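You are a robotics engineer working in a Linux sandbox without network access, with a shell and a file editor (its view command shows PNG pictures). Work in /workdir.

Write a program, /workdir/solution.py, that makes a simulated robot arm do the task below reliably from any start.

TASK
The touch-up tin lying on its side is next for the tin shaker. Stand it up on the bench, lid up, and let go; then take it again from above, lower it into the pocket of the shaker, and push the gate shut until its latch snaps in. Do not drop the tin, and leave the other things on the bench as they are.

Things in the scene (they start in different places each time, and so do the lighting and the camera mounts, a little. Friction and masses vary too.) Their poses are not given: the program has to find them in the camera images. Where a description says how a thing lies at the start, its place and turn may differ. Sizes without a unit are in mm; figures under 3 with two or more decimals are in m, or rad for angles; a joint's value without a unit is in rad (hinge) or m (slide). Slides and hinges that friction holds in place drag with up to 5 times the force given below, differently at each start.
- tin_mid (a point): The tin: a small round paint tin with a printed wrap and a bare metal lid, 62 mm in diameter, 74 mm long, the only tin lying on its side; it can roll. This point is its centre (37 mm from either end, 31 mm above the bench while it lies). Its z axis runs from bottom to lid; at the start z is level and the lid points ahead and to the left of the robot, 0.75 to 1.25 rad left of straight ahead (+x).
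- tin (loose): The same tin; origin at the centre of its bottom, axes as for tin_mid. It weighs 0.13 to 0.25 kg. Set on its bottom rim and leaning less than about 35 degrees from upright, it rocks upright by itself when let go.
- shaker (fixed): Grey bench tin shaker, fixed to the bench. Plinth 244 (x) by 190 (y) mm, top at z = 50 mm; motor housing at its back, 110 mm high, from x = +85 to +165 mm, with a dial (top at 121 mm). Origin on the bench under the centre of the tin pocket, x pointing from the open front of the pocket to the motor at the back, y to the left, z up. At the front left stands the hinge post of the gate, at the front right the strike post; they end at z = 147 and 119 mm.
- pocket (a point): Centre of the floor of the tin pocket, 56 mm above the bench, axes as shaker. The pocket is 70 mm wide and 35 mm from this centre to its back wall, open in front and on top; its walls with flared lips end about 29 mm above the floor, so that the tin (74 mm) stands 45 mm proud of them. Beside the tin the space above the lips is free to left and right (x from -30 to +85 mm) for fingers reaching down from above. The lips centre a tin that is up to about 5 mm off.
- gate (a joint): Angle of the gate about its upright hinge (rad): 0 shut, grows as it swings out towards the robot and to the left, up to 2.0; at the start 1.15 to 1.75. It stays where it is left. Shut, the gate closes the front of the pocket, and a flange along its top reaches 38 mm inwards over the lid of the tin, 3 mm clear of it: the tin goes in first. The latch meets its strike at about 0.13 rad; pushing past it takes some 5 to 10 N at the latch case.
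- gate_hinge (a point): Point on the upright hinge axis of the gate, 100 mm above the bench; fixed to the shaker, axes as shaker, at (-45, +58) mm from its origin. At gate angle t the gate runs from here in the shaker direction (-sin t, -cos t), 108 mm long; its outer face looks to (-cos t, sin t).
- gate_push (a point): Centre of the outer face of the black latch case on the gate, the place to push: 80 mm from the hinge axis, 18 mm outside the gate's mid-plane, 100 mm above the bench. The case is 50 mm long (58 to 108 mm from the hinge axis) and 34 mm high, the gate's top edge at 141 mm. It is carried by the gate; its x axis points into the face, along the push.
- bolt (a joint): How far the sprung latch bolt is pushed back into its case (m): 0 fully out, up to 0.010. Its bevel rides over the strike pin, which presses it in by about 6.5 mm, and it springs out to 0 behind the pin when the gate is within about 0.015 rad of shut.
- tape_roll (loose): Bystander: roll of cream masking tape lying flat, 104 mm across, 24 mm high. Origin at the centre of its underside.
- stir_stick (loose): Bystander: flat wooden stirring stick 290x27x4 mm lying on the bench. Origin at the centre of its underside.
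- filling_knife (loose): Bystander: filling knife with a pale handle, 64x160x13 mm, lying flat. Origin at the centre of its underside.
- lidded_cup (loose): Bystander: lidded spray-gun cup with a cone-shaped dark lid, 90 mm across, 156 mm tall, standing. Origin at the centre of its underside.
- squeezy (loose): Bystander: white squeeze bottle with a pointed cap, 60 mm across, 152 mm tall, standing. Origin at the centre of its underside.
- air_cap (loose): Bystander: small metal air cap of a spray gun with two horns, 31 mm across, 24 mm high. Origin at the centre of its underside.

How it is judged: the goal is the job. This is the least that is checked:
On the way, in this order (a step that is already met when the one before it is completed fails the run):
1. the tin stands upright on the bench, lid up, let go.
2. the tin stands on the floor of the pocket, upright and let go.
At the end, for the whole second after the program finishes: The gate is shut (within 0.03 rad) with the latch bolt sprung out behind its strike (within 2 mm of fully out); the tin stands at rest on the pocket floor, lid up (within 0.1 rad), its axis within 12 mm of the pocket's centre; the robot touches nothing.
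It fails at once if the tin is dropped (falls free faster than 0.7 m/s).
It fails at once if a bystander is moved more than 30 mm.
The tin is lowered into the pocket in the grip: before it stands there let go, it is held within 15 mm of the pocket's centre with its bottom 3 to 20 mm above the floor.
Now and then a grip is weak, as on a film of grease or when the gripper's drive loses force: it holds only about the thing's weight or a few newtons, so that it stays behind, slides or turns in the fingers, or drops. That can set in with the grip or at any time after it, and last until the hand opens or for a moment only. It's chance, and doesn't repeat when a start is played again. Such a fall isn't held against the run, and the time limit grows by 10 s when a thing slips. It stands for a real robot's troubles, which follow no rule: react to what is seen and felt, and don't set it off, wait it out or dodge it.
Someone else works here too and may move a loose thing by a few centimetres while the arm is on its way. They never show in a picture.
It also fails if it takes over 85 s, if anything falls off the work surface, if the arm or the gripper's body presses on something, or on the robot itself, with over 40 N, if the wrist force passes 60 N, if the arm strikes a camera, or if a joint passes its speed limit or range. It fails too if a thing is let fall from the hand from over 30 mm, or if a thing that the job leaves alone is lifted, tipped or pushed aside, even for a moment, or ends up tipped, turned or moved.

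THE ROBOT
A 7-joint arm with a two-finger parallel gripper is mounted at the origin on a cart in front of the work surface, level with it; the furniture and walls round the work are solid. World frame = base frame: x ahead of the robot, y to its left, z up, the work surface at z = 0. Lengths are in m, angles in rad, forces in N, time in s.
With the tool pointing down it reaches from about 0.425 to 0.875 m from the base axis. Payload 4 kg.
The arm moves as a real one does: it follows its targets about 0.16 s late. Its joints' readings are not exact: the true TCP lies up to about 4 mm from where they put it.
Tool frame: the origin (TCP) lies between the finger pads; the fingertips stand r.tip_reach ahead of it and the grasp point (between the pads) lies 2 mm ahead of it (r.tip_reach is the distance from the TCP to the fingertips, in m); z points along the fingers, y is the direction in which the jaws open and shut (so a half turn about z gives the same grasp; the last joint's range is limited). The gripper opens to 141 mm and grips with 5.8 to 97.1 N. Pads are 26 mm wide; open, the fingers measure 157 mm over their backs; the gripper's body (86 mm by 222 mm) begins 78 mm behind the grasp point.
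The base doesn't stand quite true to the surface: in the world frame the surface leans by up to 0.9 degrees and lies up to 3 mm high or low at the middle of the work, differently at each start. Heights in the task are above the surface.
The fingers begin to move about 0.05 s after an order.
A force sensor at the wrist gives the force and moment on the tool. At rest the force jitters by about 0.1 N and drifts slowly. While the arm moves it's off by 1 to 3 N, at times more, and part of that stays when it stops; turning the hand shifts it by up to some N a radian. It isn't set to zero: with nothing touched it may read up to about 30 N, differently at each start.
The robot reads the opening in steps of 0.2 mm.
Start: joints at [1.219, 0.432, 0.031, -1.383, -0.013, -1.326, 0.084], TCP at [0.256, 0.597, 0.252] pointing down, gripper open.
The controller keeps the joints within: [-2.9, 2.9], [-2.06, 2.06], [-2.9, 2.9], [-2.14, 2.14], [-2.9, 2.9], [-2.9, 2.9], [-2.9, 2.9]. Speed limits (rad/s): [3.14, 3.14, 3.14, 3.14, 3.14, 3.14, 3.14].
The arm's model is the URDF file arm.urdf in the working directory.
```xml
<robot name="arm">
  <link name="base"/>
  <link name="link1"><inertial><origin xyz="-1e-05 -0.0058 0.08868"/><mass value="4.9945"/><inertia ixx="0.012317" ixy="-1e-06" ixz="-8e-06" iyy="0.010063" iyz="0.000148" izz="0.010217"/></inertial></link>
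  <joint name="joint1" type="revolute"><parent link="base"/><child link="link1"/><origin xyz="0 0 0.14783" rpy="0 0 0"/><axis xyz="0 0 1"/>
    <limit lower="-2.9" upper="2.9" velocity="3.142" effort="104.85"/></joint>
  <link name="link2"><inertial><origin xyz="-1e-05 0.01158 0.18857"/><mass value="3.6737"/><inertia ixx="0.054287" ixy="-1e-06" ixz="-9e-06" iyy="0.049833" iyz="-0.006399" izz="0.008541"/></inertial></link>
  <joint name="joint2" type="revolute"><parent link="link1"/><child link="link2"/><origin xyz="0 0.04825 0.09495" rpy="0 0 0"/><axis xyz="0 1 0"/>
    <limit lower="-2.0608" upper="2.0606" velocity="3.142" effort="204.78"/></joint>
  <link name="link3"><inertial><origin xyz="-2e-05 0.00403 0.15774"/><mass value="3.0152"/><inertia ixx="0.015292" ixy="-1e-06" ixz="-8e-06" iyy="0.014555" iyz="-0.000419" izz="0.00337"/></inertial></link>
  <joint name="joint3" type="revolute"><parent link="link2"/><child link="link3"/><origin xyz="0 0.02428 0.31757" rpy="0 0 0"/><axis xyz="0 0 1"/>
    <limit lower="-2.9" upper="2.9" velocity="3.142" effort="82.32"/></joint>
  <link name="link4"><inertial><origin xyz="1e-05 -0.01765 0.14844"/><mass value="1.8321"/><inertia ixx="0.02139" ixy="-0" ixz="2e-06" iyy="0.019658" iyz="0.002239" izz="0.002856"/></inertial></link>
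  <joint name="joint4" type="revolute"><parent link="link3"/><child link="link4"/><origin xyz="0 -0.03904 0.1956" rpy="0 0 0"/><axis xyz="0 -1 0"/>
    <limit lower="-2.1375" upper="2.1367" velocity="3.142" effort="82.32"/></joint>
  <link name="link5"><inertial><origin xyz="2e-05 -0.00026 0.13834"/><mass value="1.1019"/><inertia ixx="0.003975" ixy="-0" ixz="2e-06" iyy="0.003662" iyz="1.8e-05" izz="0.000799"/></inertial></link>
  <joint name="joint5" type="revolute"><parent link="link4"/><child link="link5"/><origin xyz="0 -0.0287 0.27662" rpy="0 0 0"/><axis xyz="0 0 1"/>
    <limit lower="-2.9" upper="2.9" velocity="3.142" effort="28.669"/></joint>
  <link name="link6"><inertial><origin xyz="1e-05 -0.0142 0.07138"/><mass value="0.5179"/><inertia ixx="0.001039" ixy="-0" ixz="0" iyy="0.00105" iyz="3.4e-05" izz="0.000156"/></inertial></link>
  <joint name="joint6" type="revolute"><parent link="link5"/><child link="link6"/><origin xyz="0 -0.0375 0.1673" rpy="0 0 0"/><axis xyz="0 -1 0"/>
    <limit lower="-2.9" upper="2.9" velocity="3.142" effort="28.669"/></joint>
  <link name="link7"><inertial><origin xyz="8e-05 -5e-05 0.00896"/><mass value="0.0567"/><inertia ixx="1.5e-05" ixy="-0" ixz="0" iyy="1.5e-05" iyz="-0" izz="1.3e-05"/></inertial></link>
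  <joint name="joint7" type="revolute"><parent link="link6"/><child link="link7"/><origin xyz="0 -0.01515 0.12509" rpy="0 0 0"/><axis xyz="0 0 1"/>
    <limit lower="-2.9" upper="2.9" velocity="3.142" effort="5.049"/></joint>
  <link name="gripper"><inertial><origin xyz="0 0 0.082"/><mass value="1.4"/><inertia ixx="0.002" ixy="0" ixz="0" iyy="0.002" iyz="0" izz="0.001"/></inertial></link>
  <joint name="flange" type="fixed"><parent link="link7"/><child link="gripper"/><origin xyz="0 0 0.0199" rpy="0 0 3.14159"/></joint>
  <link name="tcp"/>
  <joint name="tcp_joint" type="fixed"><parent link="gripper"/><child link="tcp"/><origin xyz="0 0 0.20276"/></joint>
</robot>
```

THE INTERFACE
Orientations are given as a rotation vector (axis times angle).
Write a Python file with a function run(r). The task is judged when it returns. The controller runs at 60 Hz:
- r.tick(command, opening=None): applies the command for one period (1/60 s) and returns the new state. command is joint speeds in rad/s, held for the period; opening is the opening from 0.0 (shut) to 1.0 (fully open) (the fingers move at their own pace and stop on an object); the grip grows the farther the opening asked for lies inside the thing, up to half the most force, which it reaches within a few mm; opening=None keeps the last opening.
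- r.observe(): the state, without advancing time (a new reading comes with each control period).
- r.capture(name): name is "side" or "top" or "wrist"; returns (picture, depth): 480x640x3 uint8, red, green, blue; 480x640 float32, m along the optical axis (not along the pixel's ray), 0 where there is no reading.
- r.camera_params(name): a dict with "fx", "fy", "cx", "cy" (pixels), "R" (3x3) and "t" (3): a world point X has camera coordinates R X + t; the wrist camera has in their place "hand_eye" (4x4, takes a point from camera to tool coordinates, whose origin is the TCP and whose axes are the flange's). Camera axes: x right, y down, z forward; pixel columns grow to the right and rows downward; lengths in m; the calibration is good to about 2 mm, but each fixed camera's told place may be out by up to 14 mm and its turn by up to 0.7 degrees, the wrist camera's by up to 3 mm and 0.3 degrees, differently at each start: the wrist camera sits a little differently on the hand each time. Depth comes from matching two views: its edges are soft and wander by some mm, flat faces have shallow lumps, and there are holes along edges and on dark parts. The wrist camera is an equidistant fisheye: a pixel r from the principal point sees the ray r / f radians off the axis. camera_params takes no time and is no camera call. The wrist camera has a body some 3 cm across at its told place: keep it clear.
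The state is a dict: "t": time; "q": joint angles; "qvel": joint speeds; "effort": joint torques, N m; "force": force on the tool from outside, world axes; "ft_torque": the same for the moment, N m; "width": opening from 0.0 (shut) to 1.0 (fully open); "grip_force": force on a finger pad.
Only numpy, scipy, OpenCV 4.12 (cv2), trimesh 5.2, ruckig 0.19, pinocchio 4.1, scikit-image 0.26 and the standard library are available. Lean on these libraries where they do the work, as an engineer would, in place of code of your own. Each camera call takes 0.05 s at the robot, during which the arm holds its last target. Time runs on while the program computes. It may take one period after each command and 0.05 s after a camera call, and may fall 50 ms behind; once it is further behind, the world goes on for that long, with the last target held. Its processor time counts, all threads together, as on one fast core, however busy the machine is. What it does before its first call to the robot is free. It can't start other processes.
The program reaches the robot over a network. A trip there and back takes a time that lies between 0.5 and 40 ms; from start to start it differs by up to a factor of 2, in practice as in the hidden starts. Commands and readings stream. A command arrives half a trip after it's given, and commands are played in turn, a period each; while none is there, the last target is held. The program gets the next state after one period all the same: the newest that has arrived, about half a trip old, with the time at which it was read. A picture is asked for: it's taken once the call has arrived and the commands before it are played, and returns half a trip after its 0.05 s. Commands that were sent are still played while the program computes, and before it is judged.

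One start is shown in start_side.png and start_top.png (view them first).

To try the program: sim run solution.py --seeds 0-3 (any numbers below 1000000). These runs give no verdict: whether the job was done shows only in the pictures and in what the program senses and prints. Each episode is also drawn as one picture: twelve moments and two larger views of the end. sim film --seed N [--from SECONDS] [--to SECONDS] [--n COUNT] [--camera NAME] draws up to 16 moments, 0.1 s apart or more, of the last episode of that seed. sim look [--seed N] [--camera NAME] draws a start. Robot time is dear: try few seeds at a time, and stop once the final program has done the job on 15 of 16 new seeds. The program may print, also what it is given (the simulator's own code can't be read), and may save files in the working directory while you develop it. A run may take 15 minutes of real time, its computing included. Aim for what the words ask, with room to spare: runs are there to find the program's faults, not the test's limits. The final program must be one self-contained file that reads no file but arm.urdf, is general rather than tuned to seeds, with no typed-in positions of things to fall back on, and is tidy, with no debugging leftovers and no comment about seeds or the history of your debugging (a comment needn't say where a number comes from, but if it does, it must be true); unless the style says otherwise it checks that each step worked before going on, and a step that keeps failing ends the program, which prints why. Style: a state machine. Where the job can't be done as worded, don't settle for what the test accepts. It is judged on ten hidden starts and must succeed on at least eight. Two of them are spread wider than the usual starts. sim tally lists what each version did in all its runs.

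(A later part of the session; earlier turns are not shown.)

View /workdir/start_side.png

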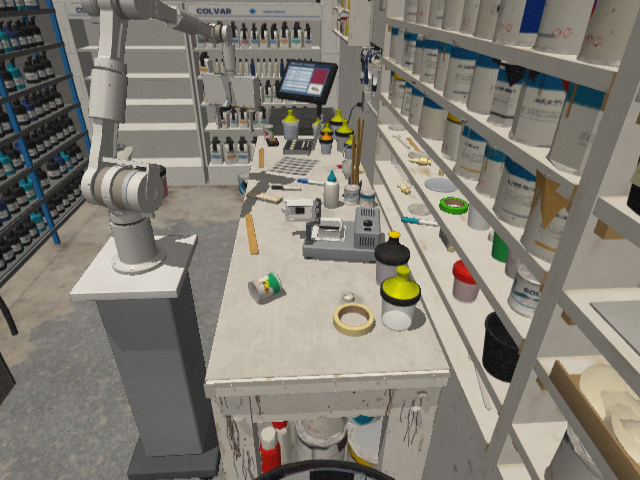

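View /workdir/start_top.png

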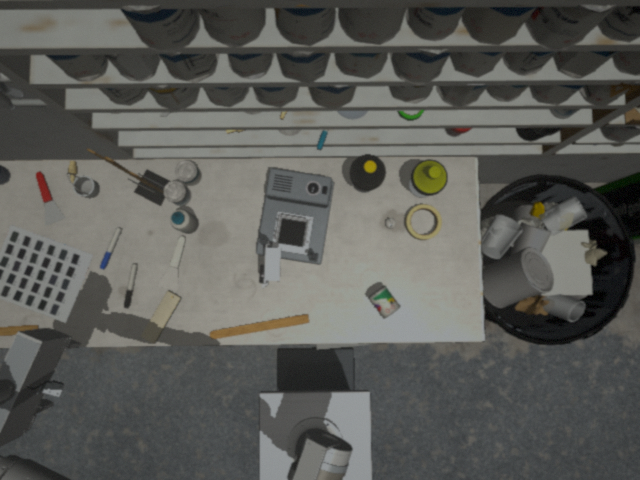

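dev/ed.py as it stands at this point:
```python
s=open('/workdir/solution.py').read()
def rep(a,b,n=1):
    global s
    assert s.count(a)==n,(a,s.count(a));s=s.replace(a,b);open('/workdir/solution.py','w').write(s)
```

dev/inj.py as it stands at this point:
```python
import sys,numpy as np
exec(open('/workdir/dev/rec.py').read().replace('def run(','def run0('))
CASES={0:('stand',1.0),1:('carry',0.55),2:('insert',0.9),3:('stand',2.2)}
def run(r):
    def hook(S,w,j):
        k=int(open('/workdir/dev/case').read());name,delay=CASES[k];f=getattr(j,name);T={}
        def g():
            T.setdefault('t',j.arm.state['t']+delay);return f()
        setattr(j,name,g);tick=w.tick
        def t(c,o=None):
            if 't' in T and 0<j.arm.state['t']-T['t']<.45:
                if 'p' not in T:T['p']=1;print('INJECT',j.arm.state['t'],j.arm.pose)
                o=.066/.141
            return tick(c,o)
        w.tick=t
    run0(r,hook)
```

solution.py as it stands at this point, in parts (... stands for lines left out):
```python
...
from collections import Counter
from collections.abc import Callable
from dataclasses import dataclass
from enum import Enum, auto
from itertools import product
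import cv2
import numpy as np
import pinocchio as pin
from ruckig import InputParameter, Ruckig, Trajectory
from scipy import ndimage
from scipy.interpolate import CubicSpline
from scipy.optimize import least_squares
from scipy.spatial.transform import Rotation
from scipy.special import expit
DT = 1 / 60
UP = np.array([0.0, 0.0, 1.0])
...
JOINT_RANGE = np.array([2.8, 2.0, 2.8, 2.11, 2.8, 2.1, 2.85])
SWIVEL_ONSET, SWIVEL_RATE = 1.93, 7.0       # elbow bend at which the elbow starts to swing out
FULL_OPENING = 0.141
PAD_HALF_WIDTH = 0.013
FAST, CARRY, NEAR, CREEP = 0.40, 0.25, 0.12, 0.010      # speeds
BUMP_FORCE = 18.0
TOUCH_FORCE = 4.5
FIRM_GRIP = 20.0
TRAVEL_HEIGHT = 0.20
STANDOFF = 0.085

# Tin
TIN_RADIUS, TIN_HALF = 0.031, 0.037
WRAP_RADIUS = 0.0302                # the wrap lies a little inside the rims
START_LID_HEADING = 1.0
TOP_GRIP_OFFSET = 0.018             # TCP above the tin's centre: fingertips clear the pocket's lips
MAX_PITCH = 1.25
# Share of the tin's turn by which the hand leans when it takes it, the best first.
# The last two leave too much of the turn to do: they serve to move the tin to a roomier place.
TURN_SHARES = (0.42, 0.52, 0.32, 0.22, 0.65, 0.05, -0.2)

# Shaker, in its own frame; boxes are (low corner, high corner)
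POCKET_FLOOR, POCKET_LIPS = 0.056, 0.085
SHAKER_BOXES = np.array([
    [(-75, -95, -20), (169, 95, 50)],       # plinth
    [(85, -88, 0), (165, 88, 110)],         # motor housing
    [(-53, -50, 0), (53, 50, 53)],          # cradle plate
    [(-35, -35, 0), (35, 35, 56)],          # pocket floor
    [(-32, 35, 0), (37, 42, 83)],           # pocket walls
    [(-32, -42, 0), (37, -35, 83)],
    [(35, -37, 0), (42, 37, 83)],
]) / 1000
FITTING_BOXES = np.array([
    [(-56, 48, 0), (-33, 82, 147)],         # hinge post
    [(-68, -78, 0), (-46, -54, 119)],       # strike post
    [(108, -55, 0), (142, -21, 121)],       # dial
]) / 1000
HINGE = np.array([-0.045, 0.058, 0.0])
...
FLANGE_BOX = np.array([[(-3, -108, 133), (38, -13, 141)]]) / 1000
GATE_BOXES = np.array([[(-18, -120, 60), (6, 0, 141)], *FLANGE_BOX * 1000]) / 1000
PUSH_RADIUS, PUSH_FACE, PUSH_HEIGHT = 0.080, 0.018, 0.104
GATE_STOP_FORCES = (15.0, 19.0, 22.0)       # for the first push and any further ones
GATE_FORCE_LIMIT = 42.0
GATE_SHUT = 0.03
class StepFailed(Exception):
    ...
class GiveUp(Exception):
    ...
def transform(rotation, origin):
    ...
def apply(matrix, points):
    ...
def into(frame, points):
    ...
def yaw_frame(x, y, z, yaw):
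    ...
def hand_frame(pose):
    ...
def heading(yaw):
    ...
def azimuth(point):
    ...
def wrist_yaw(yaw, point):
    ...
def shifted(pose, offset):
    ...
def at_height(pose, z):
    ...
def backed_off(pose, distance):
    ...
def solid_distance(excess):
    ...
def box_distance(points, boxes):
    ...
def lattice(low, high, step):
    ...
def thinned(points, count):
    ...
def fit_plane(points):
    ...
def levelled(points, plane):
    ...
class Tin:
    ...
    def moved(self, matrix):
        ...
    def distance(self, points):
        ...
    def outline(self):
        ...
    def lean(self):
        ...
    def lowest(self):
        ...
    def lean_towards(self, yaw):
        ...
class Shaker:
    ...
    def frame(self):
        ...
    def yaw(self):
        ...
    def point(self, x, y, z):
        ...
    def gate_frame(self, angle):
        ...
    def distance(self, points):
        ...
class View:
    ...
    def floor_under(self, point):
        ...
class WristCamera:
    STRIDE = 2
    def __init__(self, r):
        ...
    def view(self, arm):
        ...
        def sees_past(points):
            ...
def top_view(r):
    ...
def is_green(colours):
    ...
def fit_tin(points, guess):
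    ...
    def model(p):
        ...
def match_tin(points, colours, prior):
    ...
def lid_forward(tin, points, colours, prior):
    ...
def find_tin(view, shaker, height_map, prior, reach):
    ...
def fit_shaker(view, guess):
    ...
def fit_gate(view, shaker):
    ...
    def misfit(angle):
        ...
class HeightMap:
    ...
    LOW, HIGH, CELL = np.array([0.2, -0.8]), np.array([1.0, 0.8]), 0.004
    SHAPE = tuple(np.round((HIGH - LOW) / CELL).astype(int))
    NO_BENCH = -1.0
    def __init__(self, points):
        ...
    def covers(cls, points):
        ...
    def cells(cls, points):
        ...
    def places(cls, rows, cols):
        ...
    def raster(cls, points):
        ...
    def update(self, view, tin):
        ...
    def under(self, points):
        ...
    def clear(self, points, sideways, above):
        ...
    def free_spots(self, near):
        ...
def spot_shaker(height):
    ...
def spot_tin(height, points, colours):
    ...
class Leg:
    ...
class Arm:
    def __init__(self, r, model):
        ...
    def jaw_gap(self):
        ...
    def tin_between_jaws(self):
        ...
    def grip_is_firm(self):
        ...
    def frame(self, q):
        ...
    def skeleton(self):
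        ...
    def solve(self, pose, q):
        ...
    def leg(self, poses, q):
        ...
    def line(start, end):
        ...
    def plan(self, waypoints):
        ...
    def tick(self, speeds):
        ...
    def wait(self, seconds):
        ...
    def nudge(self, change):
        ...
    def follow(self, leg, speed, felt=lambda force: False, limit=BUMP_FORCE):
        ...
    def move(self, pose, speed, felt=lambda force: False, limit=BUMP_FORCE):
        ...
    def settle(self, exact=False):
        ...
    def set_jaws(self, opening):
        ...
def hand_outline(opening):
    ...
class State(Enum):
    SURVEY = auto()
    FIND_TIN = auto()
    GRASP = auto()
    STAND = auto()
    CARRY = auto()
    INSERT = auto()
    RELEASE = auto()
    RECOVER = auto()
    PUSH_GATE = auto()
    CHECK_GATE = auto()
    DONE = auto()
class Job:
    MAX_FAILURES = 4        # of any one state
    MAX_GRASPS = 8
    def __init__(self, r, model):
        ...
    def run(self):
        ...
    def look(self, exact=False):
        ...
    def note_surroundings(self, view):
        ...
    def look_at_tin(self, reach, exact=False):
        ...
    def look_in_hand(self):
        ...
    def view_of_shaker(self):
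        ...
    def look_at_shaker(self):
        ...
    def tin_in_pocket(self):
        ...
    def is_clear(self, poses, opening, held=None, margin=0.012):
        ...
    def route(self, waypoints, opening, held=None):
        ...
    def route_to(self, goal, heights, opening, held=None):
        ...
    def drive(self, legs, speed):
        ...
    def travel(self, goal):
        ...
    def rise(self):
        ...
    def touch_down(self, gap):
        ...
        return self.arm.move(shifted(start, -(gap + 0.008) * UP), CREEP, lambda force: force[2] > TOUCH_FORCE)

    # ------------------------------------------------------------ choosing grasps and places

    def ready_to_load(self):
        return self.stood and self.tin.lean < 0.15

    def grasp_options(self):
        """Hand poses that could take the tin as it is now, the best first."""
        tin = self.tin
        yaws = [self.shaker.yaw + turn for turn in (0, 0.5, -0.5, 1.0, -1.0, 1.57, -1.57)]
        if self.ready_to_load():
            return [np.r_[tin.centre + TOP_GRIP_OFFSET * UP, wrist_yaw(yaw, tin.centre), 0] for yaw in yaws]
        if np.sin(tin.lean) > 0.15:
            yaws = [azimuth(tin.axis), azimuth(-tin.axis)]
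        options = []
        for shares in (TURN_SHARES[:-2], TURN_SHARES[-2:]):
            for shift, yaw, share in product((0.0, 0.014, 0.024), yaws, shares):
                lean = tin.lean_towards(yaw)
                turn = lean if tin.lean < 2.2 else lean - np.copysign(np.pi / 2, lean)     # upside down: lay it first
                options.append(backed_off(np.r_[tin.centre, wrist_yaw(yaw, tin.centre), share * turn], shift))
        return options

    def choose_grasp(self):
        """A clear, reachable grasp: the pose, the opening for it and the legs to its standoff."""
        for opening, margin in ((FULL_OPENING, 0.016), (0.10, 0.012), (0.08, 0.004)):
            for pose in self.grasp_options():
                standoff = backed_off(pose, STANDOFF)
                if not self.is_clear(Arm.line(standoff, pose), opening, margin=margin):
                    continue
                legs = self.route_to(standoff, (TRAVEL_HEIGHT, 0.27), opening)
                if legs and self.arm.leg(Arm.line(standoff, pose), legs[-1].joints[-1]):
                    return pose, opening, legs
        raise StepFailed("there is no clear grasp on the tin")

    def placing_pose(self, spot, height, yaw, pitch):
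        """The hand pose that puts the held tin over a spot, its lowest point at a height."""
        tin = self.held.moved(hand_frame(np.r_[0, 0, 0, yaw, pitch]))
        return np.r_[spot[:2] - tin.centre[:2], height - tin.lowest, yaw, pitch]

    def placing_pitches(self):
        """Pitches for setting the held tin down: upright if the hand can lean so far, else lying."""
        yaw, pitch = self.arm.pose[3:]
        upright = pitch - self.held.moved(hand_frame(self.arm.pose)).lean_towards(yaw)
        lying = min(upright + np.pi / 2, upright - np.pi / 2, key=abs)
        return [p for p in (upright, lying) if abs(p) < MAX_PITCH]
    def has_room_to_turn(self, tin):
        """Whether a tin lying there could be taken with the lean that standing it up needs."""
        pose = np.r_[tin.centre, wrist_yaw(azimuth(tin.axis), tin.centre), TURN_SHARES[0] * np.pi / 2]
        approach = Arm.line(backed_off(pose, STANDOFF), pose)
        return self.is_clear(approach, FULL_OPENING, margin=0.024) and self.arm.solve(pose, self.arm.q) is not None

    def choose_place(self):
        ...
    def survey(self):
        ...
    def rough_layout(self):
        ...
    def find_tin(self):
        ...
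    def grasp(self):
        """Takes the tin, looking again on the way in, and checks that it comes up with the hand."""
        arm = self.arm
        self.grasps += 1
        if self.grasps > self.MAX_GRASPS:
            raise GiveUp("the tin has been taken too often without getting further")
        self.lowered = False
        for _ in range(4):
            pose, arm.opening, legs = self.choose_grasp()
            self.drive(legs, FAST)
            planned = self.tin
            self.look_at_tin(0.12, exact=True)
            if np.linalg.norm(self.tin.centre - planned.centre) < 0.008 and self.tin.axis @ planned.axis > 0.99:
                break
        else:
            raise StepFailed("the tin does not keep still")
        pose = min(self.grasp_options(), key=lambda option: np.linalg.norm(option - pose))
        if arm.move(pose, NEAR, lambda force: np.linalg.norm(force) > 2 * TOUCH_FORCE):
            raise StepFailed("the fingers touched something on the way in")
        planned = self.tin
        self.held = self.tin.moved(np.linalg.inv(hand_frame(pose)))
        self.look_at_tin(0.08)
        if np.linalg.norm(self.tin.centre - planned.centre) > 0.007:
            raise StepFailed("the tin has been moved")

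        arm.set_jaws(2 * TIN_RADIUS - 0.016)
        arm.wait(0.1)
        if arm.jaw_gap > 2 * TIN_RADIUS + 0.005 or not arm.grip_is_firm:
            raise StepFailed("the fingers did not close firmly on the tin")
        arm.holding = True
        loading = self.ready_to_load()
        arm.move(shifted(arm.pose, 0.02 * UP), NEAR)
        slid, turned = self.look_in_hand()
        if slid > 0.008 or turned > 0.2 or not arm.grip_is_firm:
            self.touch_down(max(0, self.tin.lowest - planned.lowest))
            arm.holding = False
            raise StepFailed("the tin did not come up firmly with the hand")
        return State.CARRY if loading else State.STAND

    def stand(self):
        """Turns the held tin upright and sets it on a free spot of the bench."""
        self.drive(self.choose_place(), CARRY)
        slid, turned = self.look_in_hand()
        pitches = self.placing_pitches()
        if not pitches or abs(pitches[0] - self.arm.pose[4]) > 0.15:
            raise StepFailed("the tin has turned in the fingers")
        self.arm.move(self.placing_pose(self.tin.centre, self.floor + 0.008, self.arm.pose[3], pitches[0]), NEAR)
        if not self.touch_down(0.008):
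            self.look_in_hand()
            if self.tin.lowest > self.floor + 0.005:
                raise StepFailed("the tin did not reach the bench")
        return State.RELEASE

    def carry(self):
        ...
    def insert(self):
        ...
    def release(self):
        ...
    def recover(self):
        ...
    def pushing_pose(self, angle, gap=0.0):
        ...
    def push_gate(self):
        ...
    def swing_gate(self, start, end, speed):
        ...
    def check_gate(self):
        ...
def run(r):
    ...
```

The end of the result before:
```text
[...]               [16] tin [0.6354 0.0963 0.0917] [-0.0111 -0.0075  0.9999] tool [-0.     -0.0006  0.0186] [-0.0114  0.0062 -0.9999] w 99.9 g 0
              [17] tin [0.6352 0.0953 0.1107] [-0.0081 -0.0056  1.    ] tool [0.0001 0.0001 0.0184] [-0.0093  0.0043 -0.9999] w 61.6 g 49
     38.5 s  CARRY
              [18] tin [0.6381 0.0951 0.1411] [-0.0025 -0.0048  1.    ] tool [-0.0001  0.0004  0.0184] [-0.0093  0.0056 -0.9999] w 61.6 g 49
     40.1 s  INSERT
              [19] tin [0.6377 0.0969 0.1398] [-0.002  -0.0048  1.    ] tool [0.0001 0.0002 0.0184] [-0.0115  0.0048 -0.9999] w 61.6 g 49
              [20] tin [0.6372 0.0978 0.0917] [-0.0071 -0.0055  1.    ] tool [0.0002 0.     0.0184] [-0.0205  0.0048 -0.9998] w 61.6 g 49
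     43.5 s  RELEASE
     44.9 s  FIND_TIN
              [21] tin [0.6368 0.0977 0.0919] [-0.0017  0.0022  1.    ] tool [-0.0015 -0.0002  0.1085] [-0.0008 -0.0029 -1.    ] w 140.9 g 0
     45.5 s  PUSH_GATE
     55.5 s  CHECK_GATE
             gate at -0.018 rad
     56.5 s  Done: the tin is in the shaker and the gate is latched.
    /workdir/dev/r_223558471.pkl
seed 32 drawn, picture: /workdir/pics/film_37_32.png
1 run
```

```bash
cd /workdir; python - <<'E'
import sys;sys.path.insert(0,'dev');from ed import rep
import ed
a=ed.s.index('    def grasp_options(self):');b=ed.s.index("    def placing_pose(self")
rep(ed.s[a:b],'''    def grasp_options(self):
        """Groups of hand poses that could take the tin as it is now, the best first."""
        tin = self.tin
        yaws = [self.shaker.yaw + turn for turn in (0, 0.5, -0.5, 1.0, -1.0, 1.57, -1.57)]
        if self.ready_to_load():
            return [[np.r_[tin.centre + TOP_GRIP_OFFSET * UP, wrist_yaw(yaw, tin.centre), 0] for yaw in yaws]]
        if np.sin(tin.lean) > 0.15:
            yaws = [azimuth(tin.axis), azimuth(-tin.axis)]
        # Gripping higher helps over low neighbours: along a steep tin freely, across a lying one only a little.
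        steep = abs(tin.axis[2]) > 0.6
        raise_by = 0.022 * np.sign(tin.axis[2]) * tin.axis if steep else 0.010 * UP

        def poses(shares, raised):
            for part, yaw, share in product(raised, yaws, shares):
                lean = tin.lean_towards(yaw)
                turn = lean if tin.lean < 2.2 else lean - np.copysign(np.pi / 2, lean)     # upside down: lay it first
                yield np.r_[tin.centre + part * raise_by, wrist_yaw(yaw, tin.centre), share * turn]

        return [list(poses(TURNING_SHARES, (0, 0.5))), list(poses(SHIFTING_SHARES, (0, 0.5))),
                list(poses(TURNING_SHARES + SHIFTING_SHARES, (1,)))]

    def choose_grasp(self):
        """A clear, reachable grasp: the pose, the opening for it and the legs to its standoff."""
        for fits in (ROOMY_FITS, TIGHT_FITS):
            for group, (opening, margin) in product(self.grasp_options(), fits):
                for pose in group:
                    approach = Arm.line(backed_off(pose, STANDOFF), pose)
                    if self.is_clear(approach, opening, margin=margin):
                        legs = self.route_to(approach[0], (TRAVEL_HEIGHT, 0.27), opening)
                        if legs and self.arm.leg(approach, legs[-1].joints[-1]):
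                            return pose, opening, legs
        raise StepFailed("there is no clear grasp on the tin")

''')
rep('''# Share of the tin's turn by which the hand leans when it takes it, the best first.
# The last two leave too much of the turn to do: they serve to move the tin to a roomier place.
TURN_SHARES = (0.42, 0.52, 0.32, 0.22, 0.65, 0.05, -0.2)
''','''# Share of the tin's turn by which the hand leans when it takes it, the best first.
TURNING_SHARES = (0.42, 0.52, 0.32, 0.24, 0.65)
SHIFTING_SHARES = (0.05, -0.2)      # too little for the whole turn: for moving the tin to a roomier place
# (opening, clearance) with which the fingers go round the tin
ROOMY_FITS = ((FULL_OPENING, 0.016), (0.10, 0.012))
TIGHT_FITS = ((0.08, 0.004),)
''')
rep("TURN_SHARES[0]","TURNING_SHARES[0]")
rep('''        pose = min(self.grasp_options(), key=lambda option: np.linalg.norm(option - pose))
''','''        pose = shifted(pose, self.tin.centre - planned.centre)
        if abs(planned.axis[2]) < 0.6:
            pose[3] += np.cross(planned.axis, self.tin.axis)[2]
''')
rep('''        self.held = self.tin.moved(np.linalg.inv(hand_frame(pose)))
        self.look_at_tin(0.08)
''','''        self.look_at_tin(0.08)
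''')
rep('''        arm.holding = True
''','''        arm.holding = True
        self.held = self.tin.moved(np.linalg.inv(hand_frame(pose)))
''')
rep("arm.move(shifted(arm.pose, 0.02 * UP), NEAR)","arm.move(shifted(arm.pose, 0.02 * UP), NEAR, lambda force: not arm.grip_is_firm)")
rep('''            self.touch_down(max(0, self.tin.lowest - planned.lowest))
''','''            if self.tin.lowest > planned.lowest + 0.003:
                self.touch_down(self.tin.lowest - planned.lowest)
''')
rep('''            self.look_in_hand()
            return State.STAND
''','''            self.look_in_hand()
            return State.RELEASE if self.tin.lowest < self.floor + 0.004 else State.STAND
''')
E
sed -i "s/^CASES=.*/CASES={0:('carry',1.35),1:('carry',2.75),2:('stand',1.55),3:('carry',2.45)}/; s/<.45:/<.6:/" dev/inj.py
for c in 0 1 2; do echo $c > dev/case; sim run dev/inj.py --seeds 4$c | grep -v 'shaker \[' | cut -c1-150 | awk 'NR<3||/INJECT/{p=1} NR==3{p=0} p'; done
```

```text
seed 40: ran (36.18 s, 2.22 s of it while the program computed)
  peaks (forces smoothed over 0.04 s; joint_speed as a share of its limit): {'wrist_N': 9.09, 'joint_speed': 0.52}
    INJECT 28.2417 [ 0.6065 -0.0199  0.1576 -0.0282  0.0118]
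             CARRY failed: the grip has gone weak
     28.4 s  RECOVER
              [12] tin [ 0.5585 -0.0076  0.0312] [-0.9999 -0.0024  0.0125] tool [-0.0429 -0.019   0.1234] [-0.9994  0.0333 -0.0009] w 60.3 g 0
             RECOVER failed: the tin has left the fingers
     29.0 s  RECOVER
     30.7 s  FIND_TIN
              [13] tin [ 0.5144 -0.009   0.0311] [-0.9966  0.0821  0.0013] tool [-0.0436  0.002   0.1683] [-0.9987 -0.0519 -0.    ] w 141.1 g 0
     31.7 s  GRASP
             GRASP failed: there is no clear grasp on the tin
     31.7 s  RECOVER
     32.1 s  FIND_TIN
              [14] tin [ 0.5142 -0.0092  0.0306] [-0.9964  0.0847  0.0093] tool [ 0.0003 -0.      0.1688] [-0.9983 -0.0569 -0.0081] w 141.1 g 0
     33.0 s  GRASP
             GRASP failed: there is no clear grasp on the tin
     33.0 s  RECOVER
     33.5 s  FIND_TIN
              [15] tin [ 0.5143 -0.0093  0.0307] [-0.9968  0.0797  0.0086] tool [0.0006 0.0003 0.1687] [-0.9987 -0.0512 -0.0079] w 141.1 g 0
     33.9 s  GRASP
             GRASP failed: there is no clear grasp on the tin
     33.9 s  RECOVER
     34.3 s  FIND_TIN
              [16] tin [ 0.5142 -0.0093  0.0307] [-0.9966  0.0816  0.0062] tool [0.0005 0.0003 0.1687] [-0.9985 -0.0537 -0.0056] w 141.1 g 0
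     34.6 s  GRASP
             GRASP failed: there is no clear grasp on the tin
    GIVEUP GRASP keeps failing (there is no clear grasp on the tin)
    /workdir/dev/r_223653207.pkl
seed 40 drawn, picture: /workdir/pics/film_38_40.png
1 run
seed 41: ran (39.05 s, 3.06 s of it while the program computed)
  peaks (forces smoothed over 0.04 s; joint_speed as a share of its limit): {'wrist_N': 10.28, 'joint_speed': 0.53}; upsets: ['tin was moved 15 mm at 
    INJECT 29.925 [ 0.6591 -0.0034  0.1577  0.1553  0.01  ]
             CARRY failed: the tin has left the fingers
     30.7 s  RECOVER
     32.4 s  FIND_TIN
              [13] tin [ 0.5758 -0.0231  0.032 ] [0.9994 0.0149 0.031 ] tool [-0.0863  0.1371  0.1686] [ 0.9897  0.1399 -0.0298] w 140.9 g 0
     33.1 s  GRASP
             GRASP failed: there is no clear grasp on the tin
     33.1 s  RECOVER
     33.6 s  FIND_TIN
              [14] tin [ 0.5757 -0.0224  0.0298] [-0.9991 -0.0412  0.0024] tool [-0.0026  0.0034  0.1693] [-0.9926 -0.1215 -0.0054] w 141.1 g 0
     35.0 s  GRASP
             GRASP failed: there is no clear grasp on the tin
     35.0 s  RECOVER
     35.7 s  FIND_TIN
              [15] tin [ 0.5757 -0.022   0.0296] [-0.9992 -0.0393  0.004 ] tool [ 0.0008 -0.0021  0.1697] [-0.9936 -0.1128 -0.0035] w 141.1 g 0
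     36.1 s  GRASP
             GRASP failed: there is no clear grasp on the tin
     36.1 s  RECOVER
     36.8 s  FIND_TIN
              [16] tin [ 0.5758 -0.0223  0.0297] [-0.9995 -0.0327  0.0005] tool [0.0006 0.0006 0.1696] [-0.9925 -0.122   0.0001] w 141.1 g 0
     37.2 s  GRASP
             GRASP failed: there is no clear grasp on the tin
    GIVEUP GRASP keeps failing (there is no clear grasp on the tin)
    /workdir/dev/r_223724739.pkl
seed 41 drawn, picture: /workdir/pics/film_39_41.png
1 run
seed 42: ran (76.95 s, 2.98 s of it while the program computed)
  peaks (forces smoothed over 0.04 s; joint_speed as a share of its limit): {'wrist_N': 25.93, 'joint_speed': 0.54}
    INJECT 13.3417 [ 0.5337 -0.2889  0.0585  1.0752 -0.5093]
             STAND failed: the tin has left the fingers
     14.2 s  RECOVER
     16.9 s  FIND_TIN
              [7] tin [ 0.5489 -0.2483  0.0289] [0.3866 0.9222 0.0085] tool [ 0.0299 -0.0445  0.172 ] [ 0.4713 -0.882  -0.0064] w 141.1 g 0
     19.3 s  GRASP
              [8] tin [ 0.5475 -0.2492  0.0291] [0.4085 0.9127 0.0086] tool [-0.0014 -0.0002  0.0843] [ 0.9959  0.0244 -0.0867] w 141.1 g 0
              [9] tin [ 0.5476 -0.2488  0.0293] [ 0.3954  0.9185 -0.001 ] tool [ 0.0008  0.0014 -0.0007] [ 0.9969 -0.0152 -0.0778] w 141.1 g 0
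              [10] tin [ 0.5456 -0.2483  0.0484] [0.4035 0.915  0.0011] tool [ 0.0011 -0.0002 -0.0009] [ 0.9967 -0.0071 -0.0807] w 61.6 g 49
     24.7 s  STAND
              [11] tin [ 0.5208 -0.2972  0.0542] [-0.0916  0.9958  0.0052] tool [ 0.001  -0.0002 -0.0008] [ 0.9963 -0.0128 -0.0849] w 61.6 g 49
     29.4 s  RELEASE
     31.5 s  FIND_TIN
              [12] tin [ 0.5204 -0.2973  0.0289] [-0.0815  0.9967  0.0057] tool [ 0.     -0.0001  0.1711] [ 0.0126 -0.9999 -0.0059] w 141.1 g 0
     33.5 s  GRASP
              [13] tin [ 0.5192 -0.2982  0.029 ] [-0.0717  0.9974  0.0073] tool [-0.001  -0.0001  0.0852] [ 0.7872  0.0107 -0.6166] w 141.1 g 0
              [14] tin [ 0.5202 -0.2982  0.0298] [-0.0897  0.9958 -0.0196] tool [-0.0007  0.0023 -0.0002] [ 0.8029 -0.0184 -0.5958] w 141.1 g 0
              [15] tin [ 0.5169 -0.2978  0.0489] [-0.0743  0.9972 -0.0025] tool [-0.     -0.0002 -0.001 ] [ 0.7931 -0.0052 -0.609 ] w 61.6 g 49
     40.0 s  STAND
              [16] tin [ 0.5222 -0.2961  0.0605] [-0.0062  0.0024  1.    ] tool [-0.0006 -0.0001 -0.001 ] [ 0.795  -0.0066 -0.6066] w 61.6 g 49
     45.5 s  RELEASE
     47.8 s  FIND_TIN
              [17] tin [ 0.5213 -0.2961  0.0344] [-0.0075  0.0064  1.    ] tool [0.001  0.0016 0.1656] [-0.0078 -0.0099 -0.9999] w 141.1 g 0
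     50.4 s  GRASP
              [18] tin [ 0.5214 -0.2958  0.0345] [ 0.0029 -0.005   1.    ] tool [0.0009 0.0002 0.102 ] [ 0.0015  0.0043 -1.    ] w 141.1 g 0
              [19] tin [ 0.5212 -0.2957  0.0344] [-0.0105 -0.0072  0.9999] tool [-0.0004 -0.0007  0.0186] [-0.0102  0.0063 -0.9999] w 141.1 g 0
              [20] tin [ 0.5212 -0.2951  0.0533] [-0.0114 -0.0112  0.9999] tool [-0.0003 -0.0011  0.0185] [-0.0111  0.0099 -0.9999] w 61.6 g 49
     55.5 s  CARRY
              [21] tin [ 0.6416 -0.0503  0.1404] [ 0.0036 -0.0081  1.    ] tool [-0.0003 -0.0002  0.0185] [-0.0076  0.0071 -0.9999] w 61.6 g 49
     58.8 s  INSERT
              [22] tin [0.6276 0.0985 0.1404] [ 0.0025 -0.0062  1.    ] tool [-0.0003 -0.0002  0.0184] [-0.0088  0.0062 -0.9999] w 61.6 g 49
              [23] tin [0.6267 0.099  0.0916] [-0.008  -0.0046  1.    ] tool [-0.0001 -0.0005  0.0184] [-0.0186  0.0054 -0.9998] w 61.6 g 49
     63.0 s  RELEASE
     64.5 s  FIND_TIN
              [24] tin [0.6262 0.0989 0.0919] [ 0.0034 -0.0015  1.    ] tool [-0.0019 -0.0006  0.109 ] [ 0.0042  0.0028 -1.    ] w 140.9 g 0
     65.1 s  PUSH_GATE
     74.4 s  CHECK_GATE
             gate at -0.006 rad
     75.2 s  Done: the tin is in the shaker and the gate is latched.
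    /workdir/dev/r_223857683.pkl
seed 42 drawn, picture: /workdir/pics/film_40_42.png
1 run
```

View /workdir/pics/film_39_41.png

```bash
cd /workdir; python - <<'E'
import pickle,cv2,numpy as np
o=[]
for f,I in(('dev/r_223653207.pkl',(12,14)),('dev/r_223724739.pkl',(13,14))):
    caps,log,h=pickle.load(open(f,'rb'));o.append(np.hstack([caps[i]['c'][0][:390,:,::-1] for i in I]));print(caps[-1]['shaker'])
cv2.imwrite('dev/b.png',np.vstack(o))
E
```

View /workdir/dev/b.png

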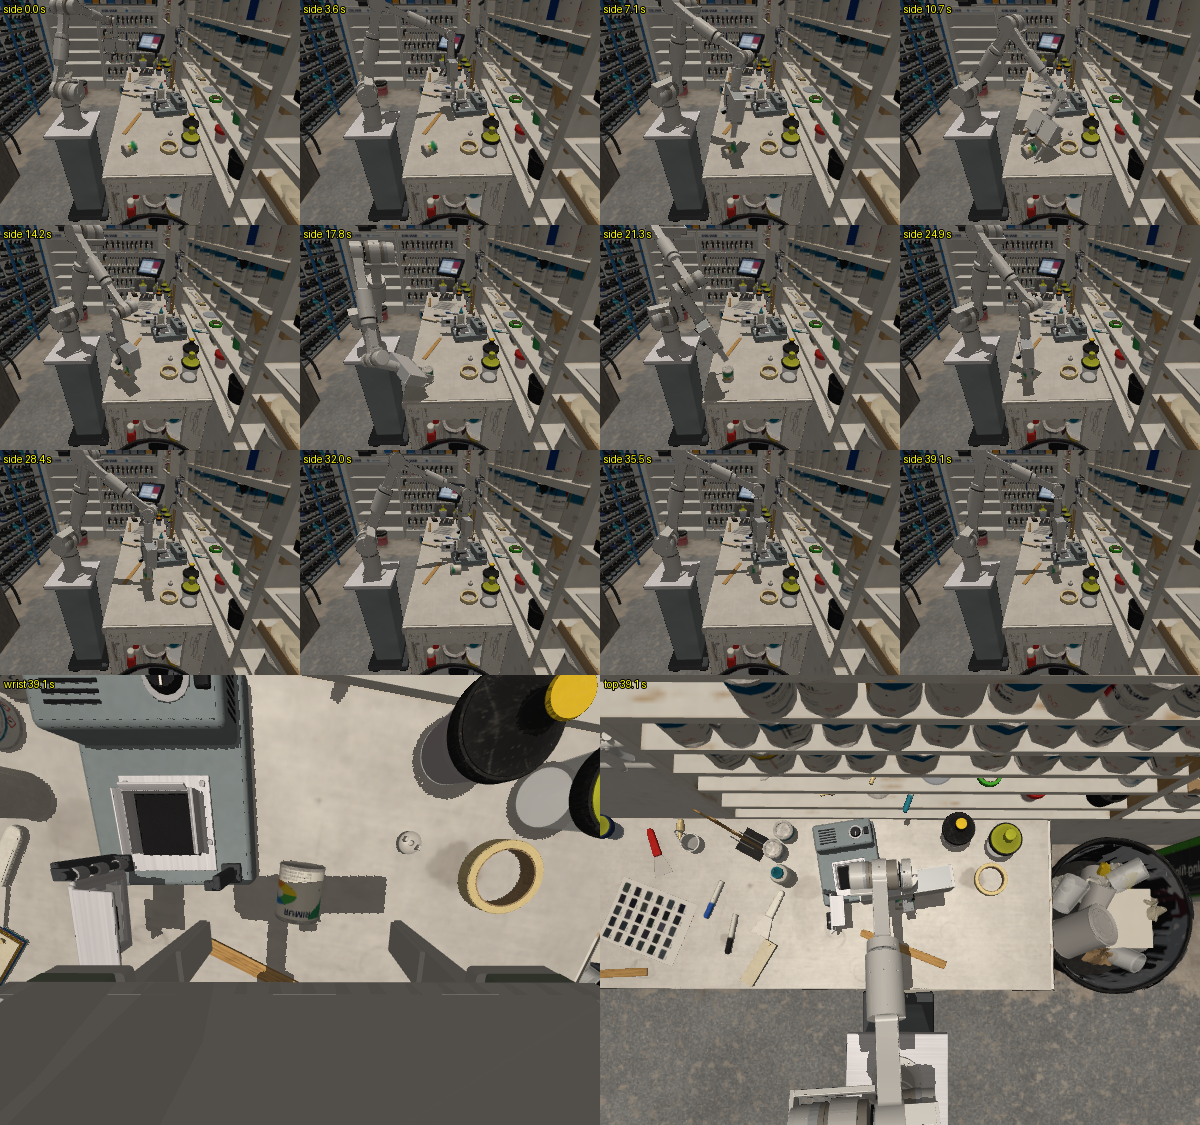

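```text
(array([ 6.11117526e-01,  1.32036477e-01,  3.61307288e-04, -2.81595380e-02]), np.float64(1.2966540501901933))
(array([6.36778480e-01, 1.43887019e-01, 1.01434910e-04, 1.55343586e-01]), np.float64(1.6535587453402667))
```

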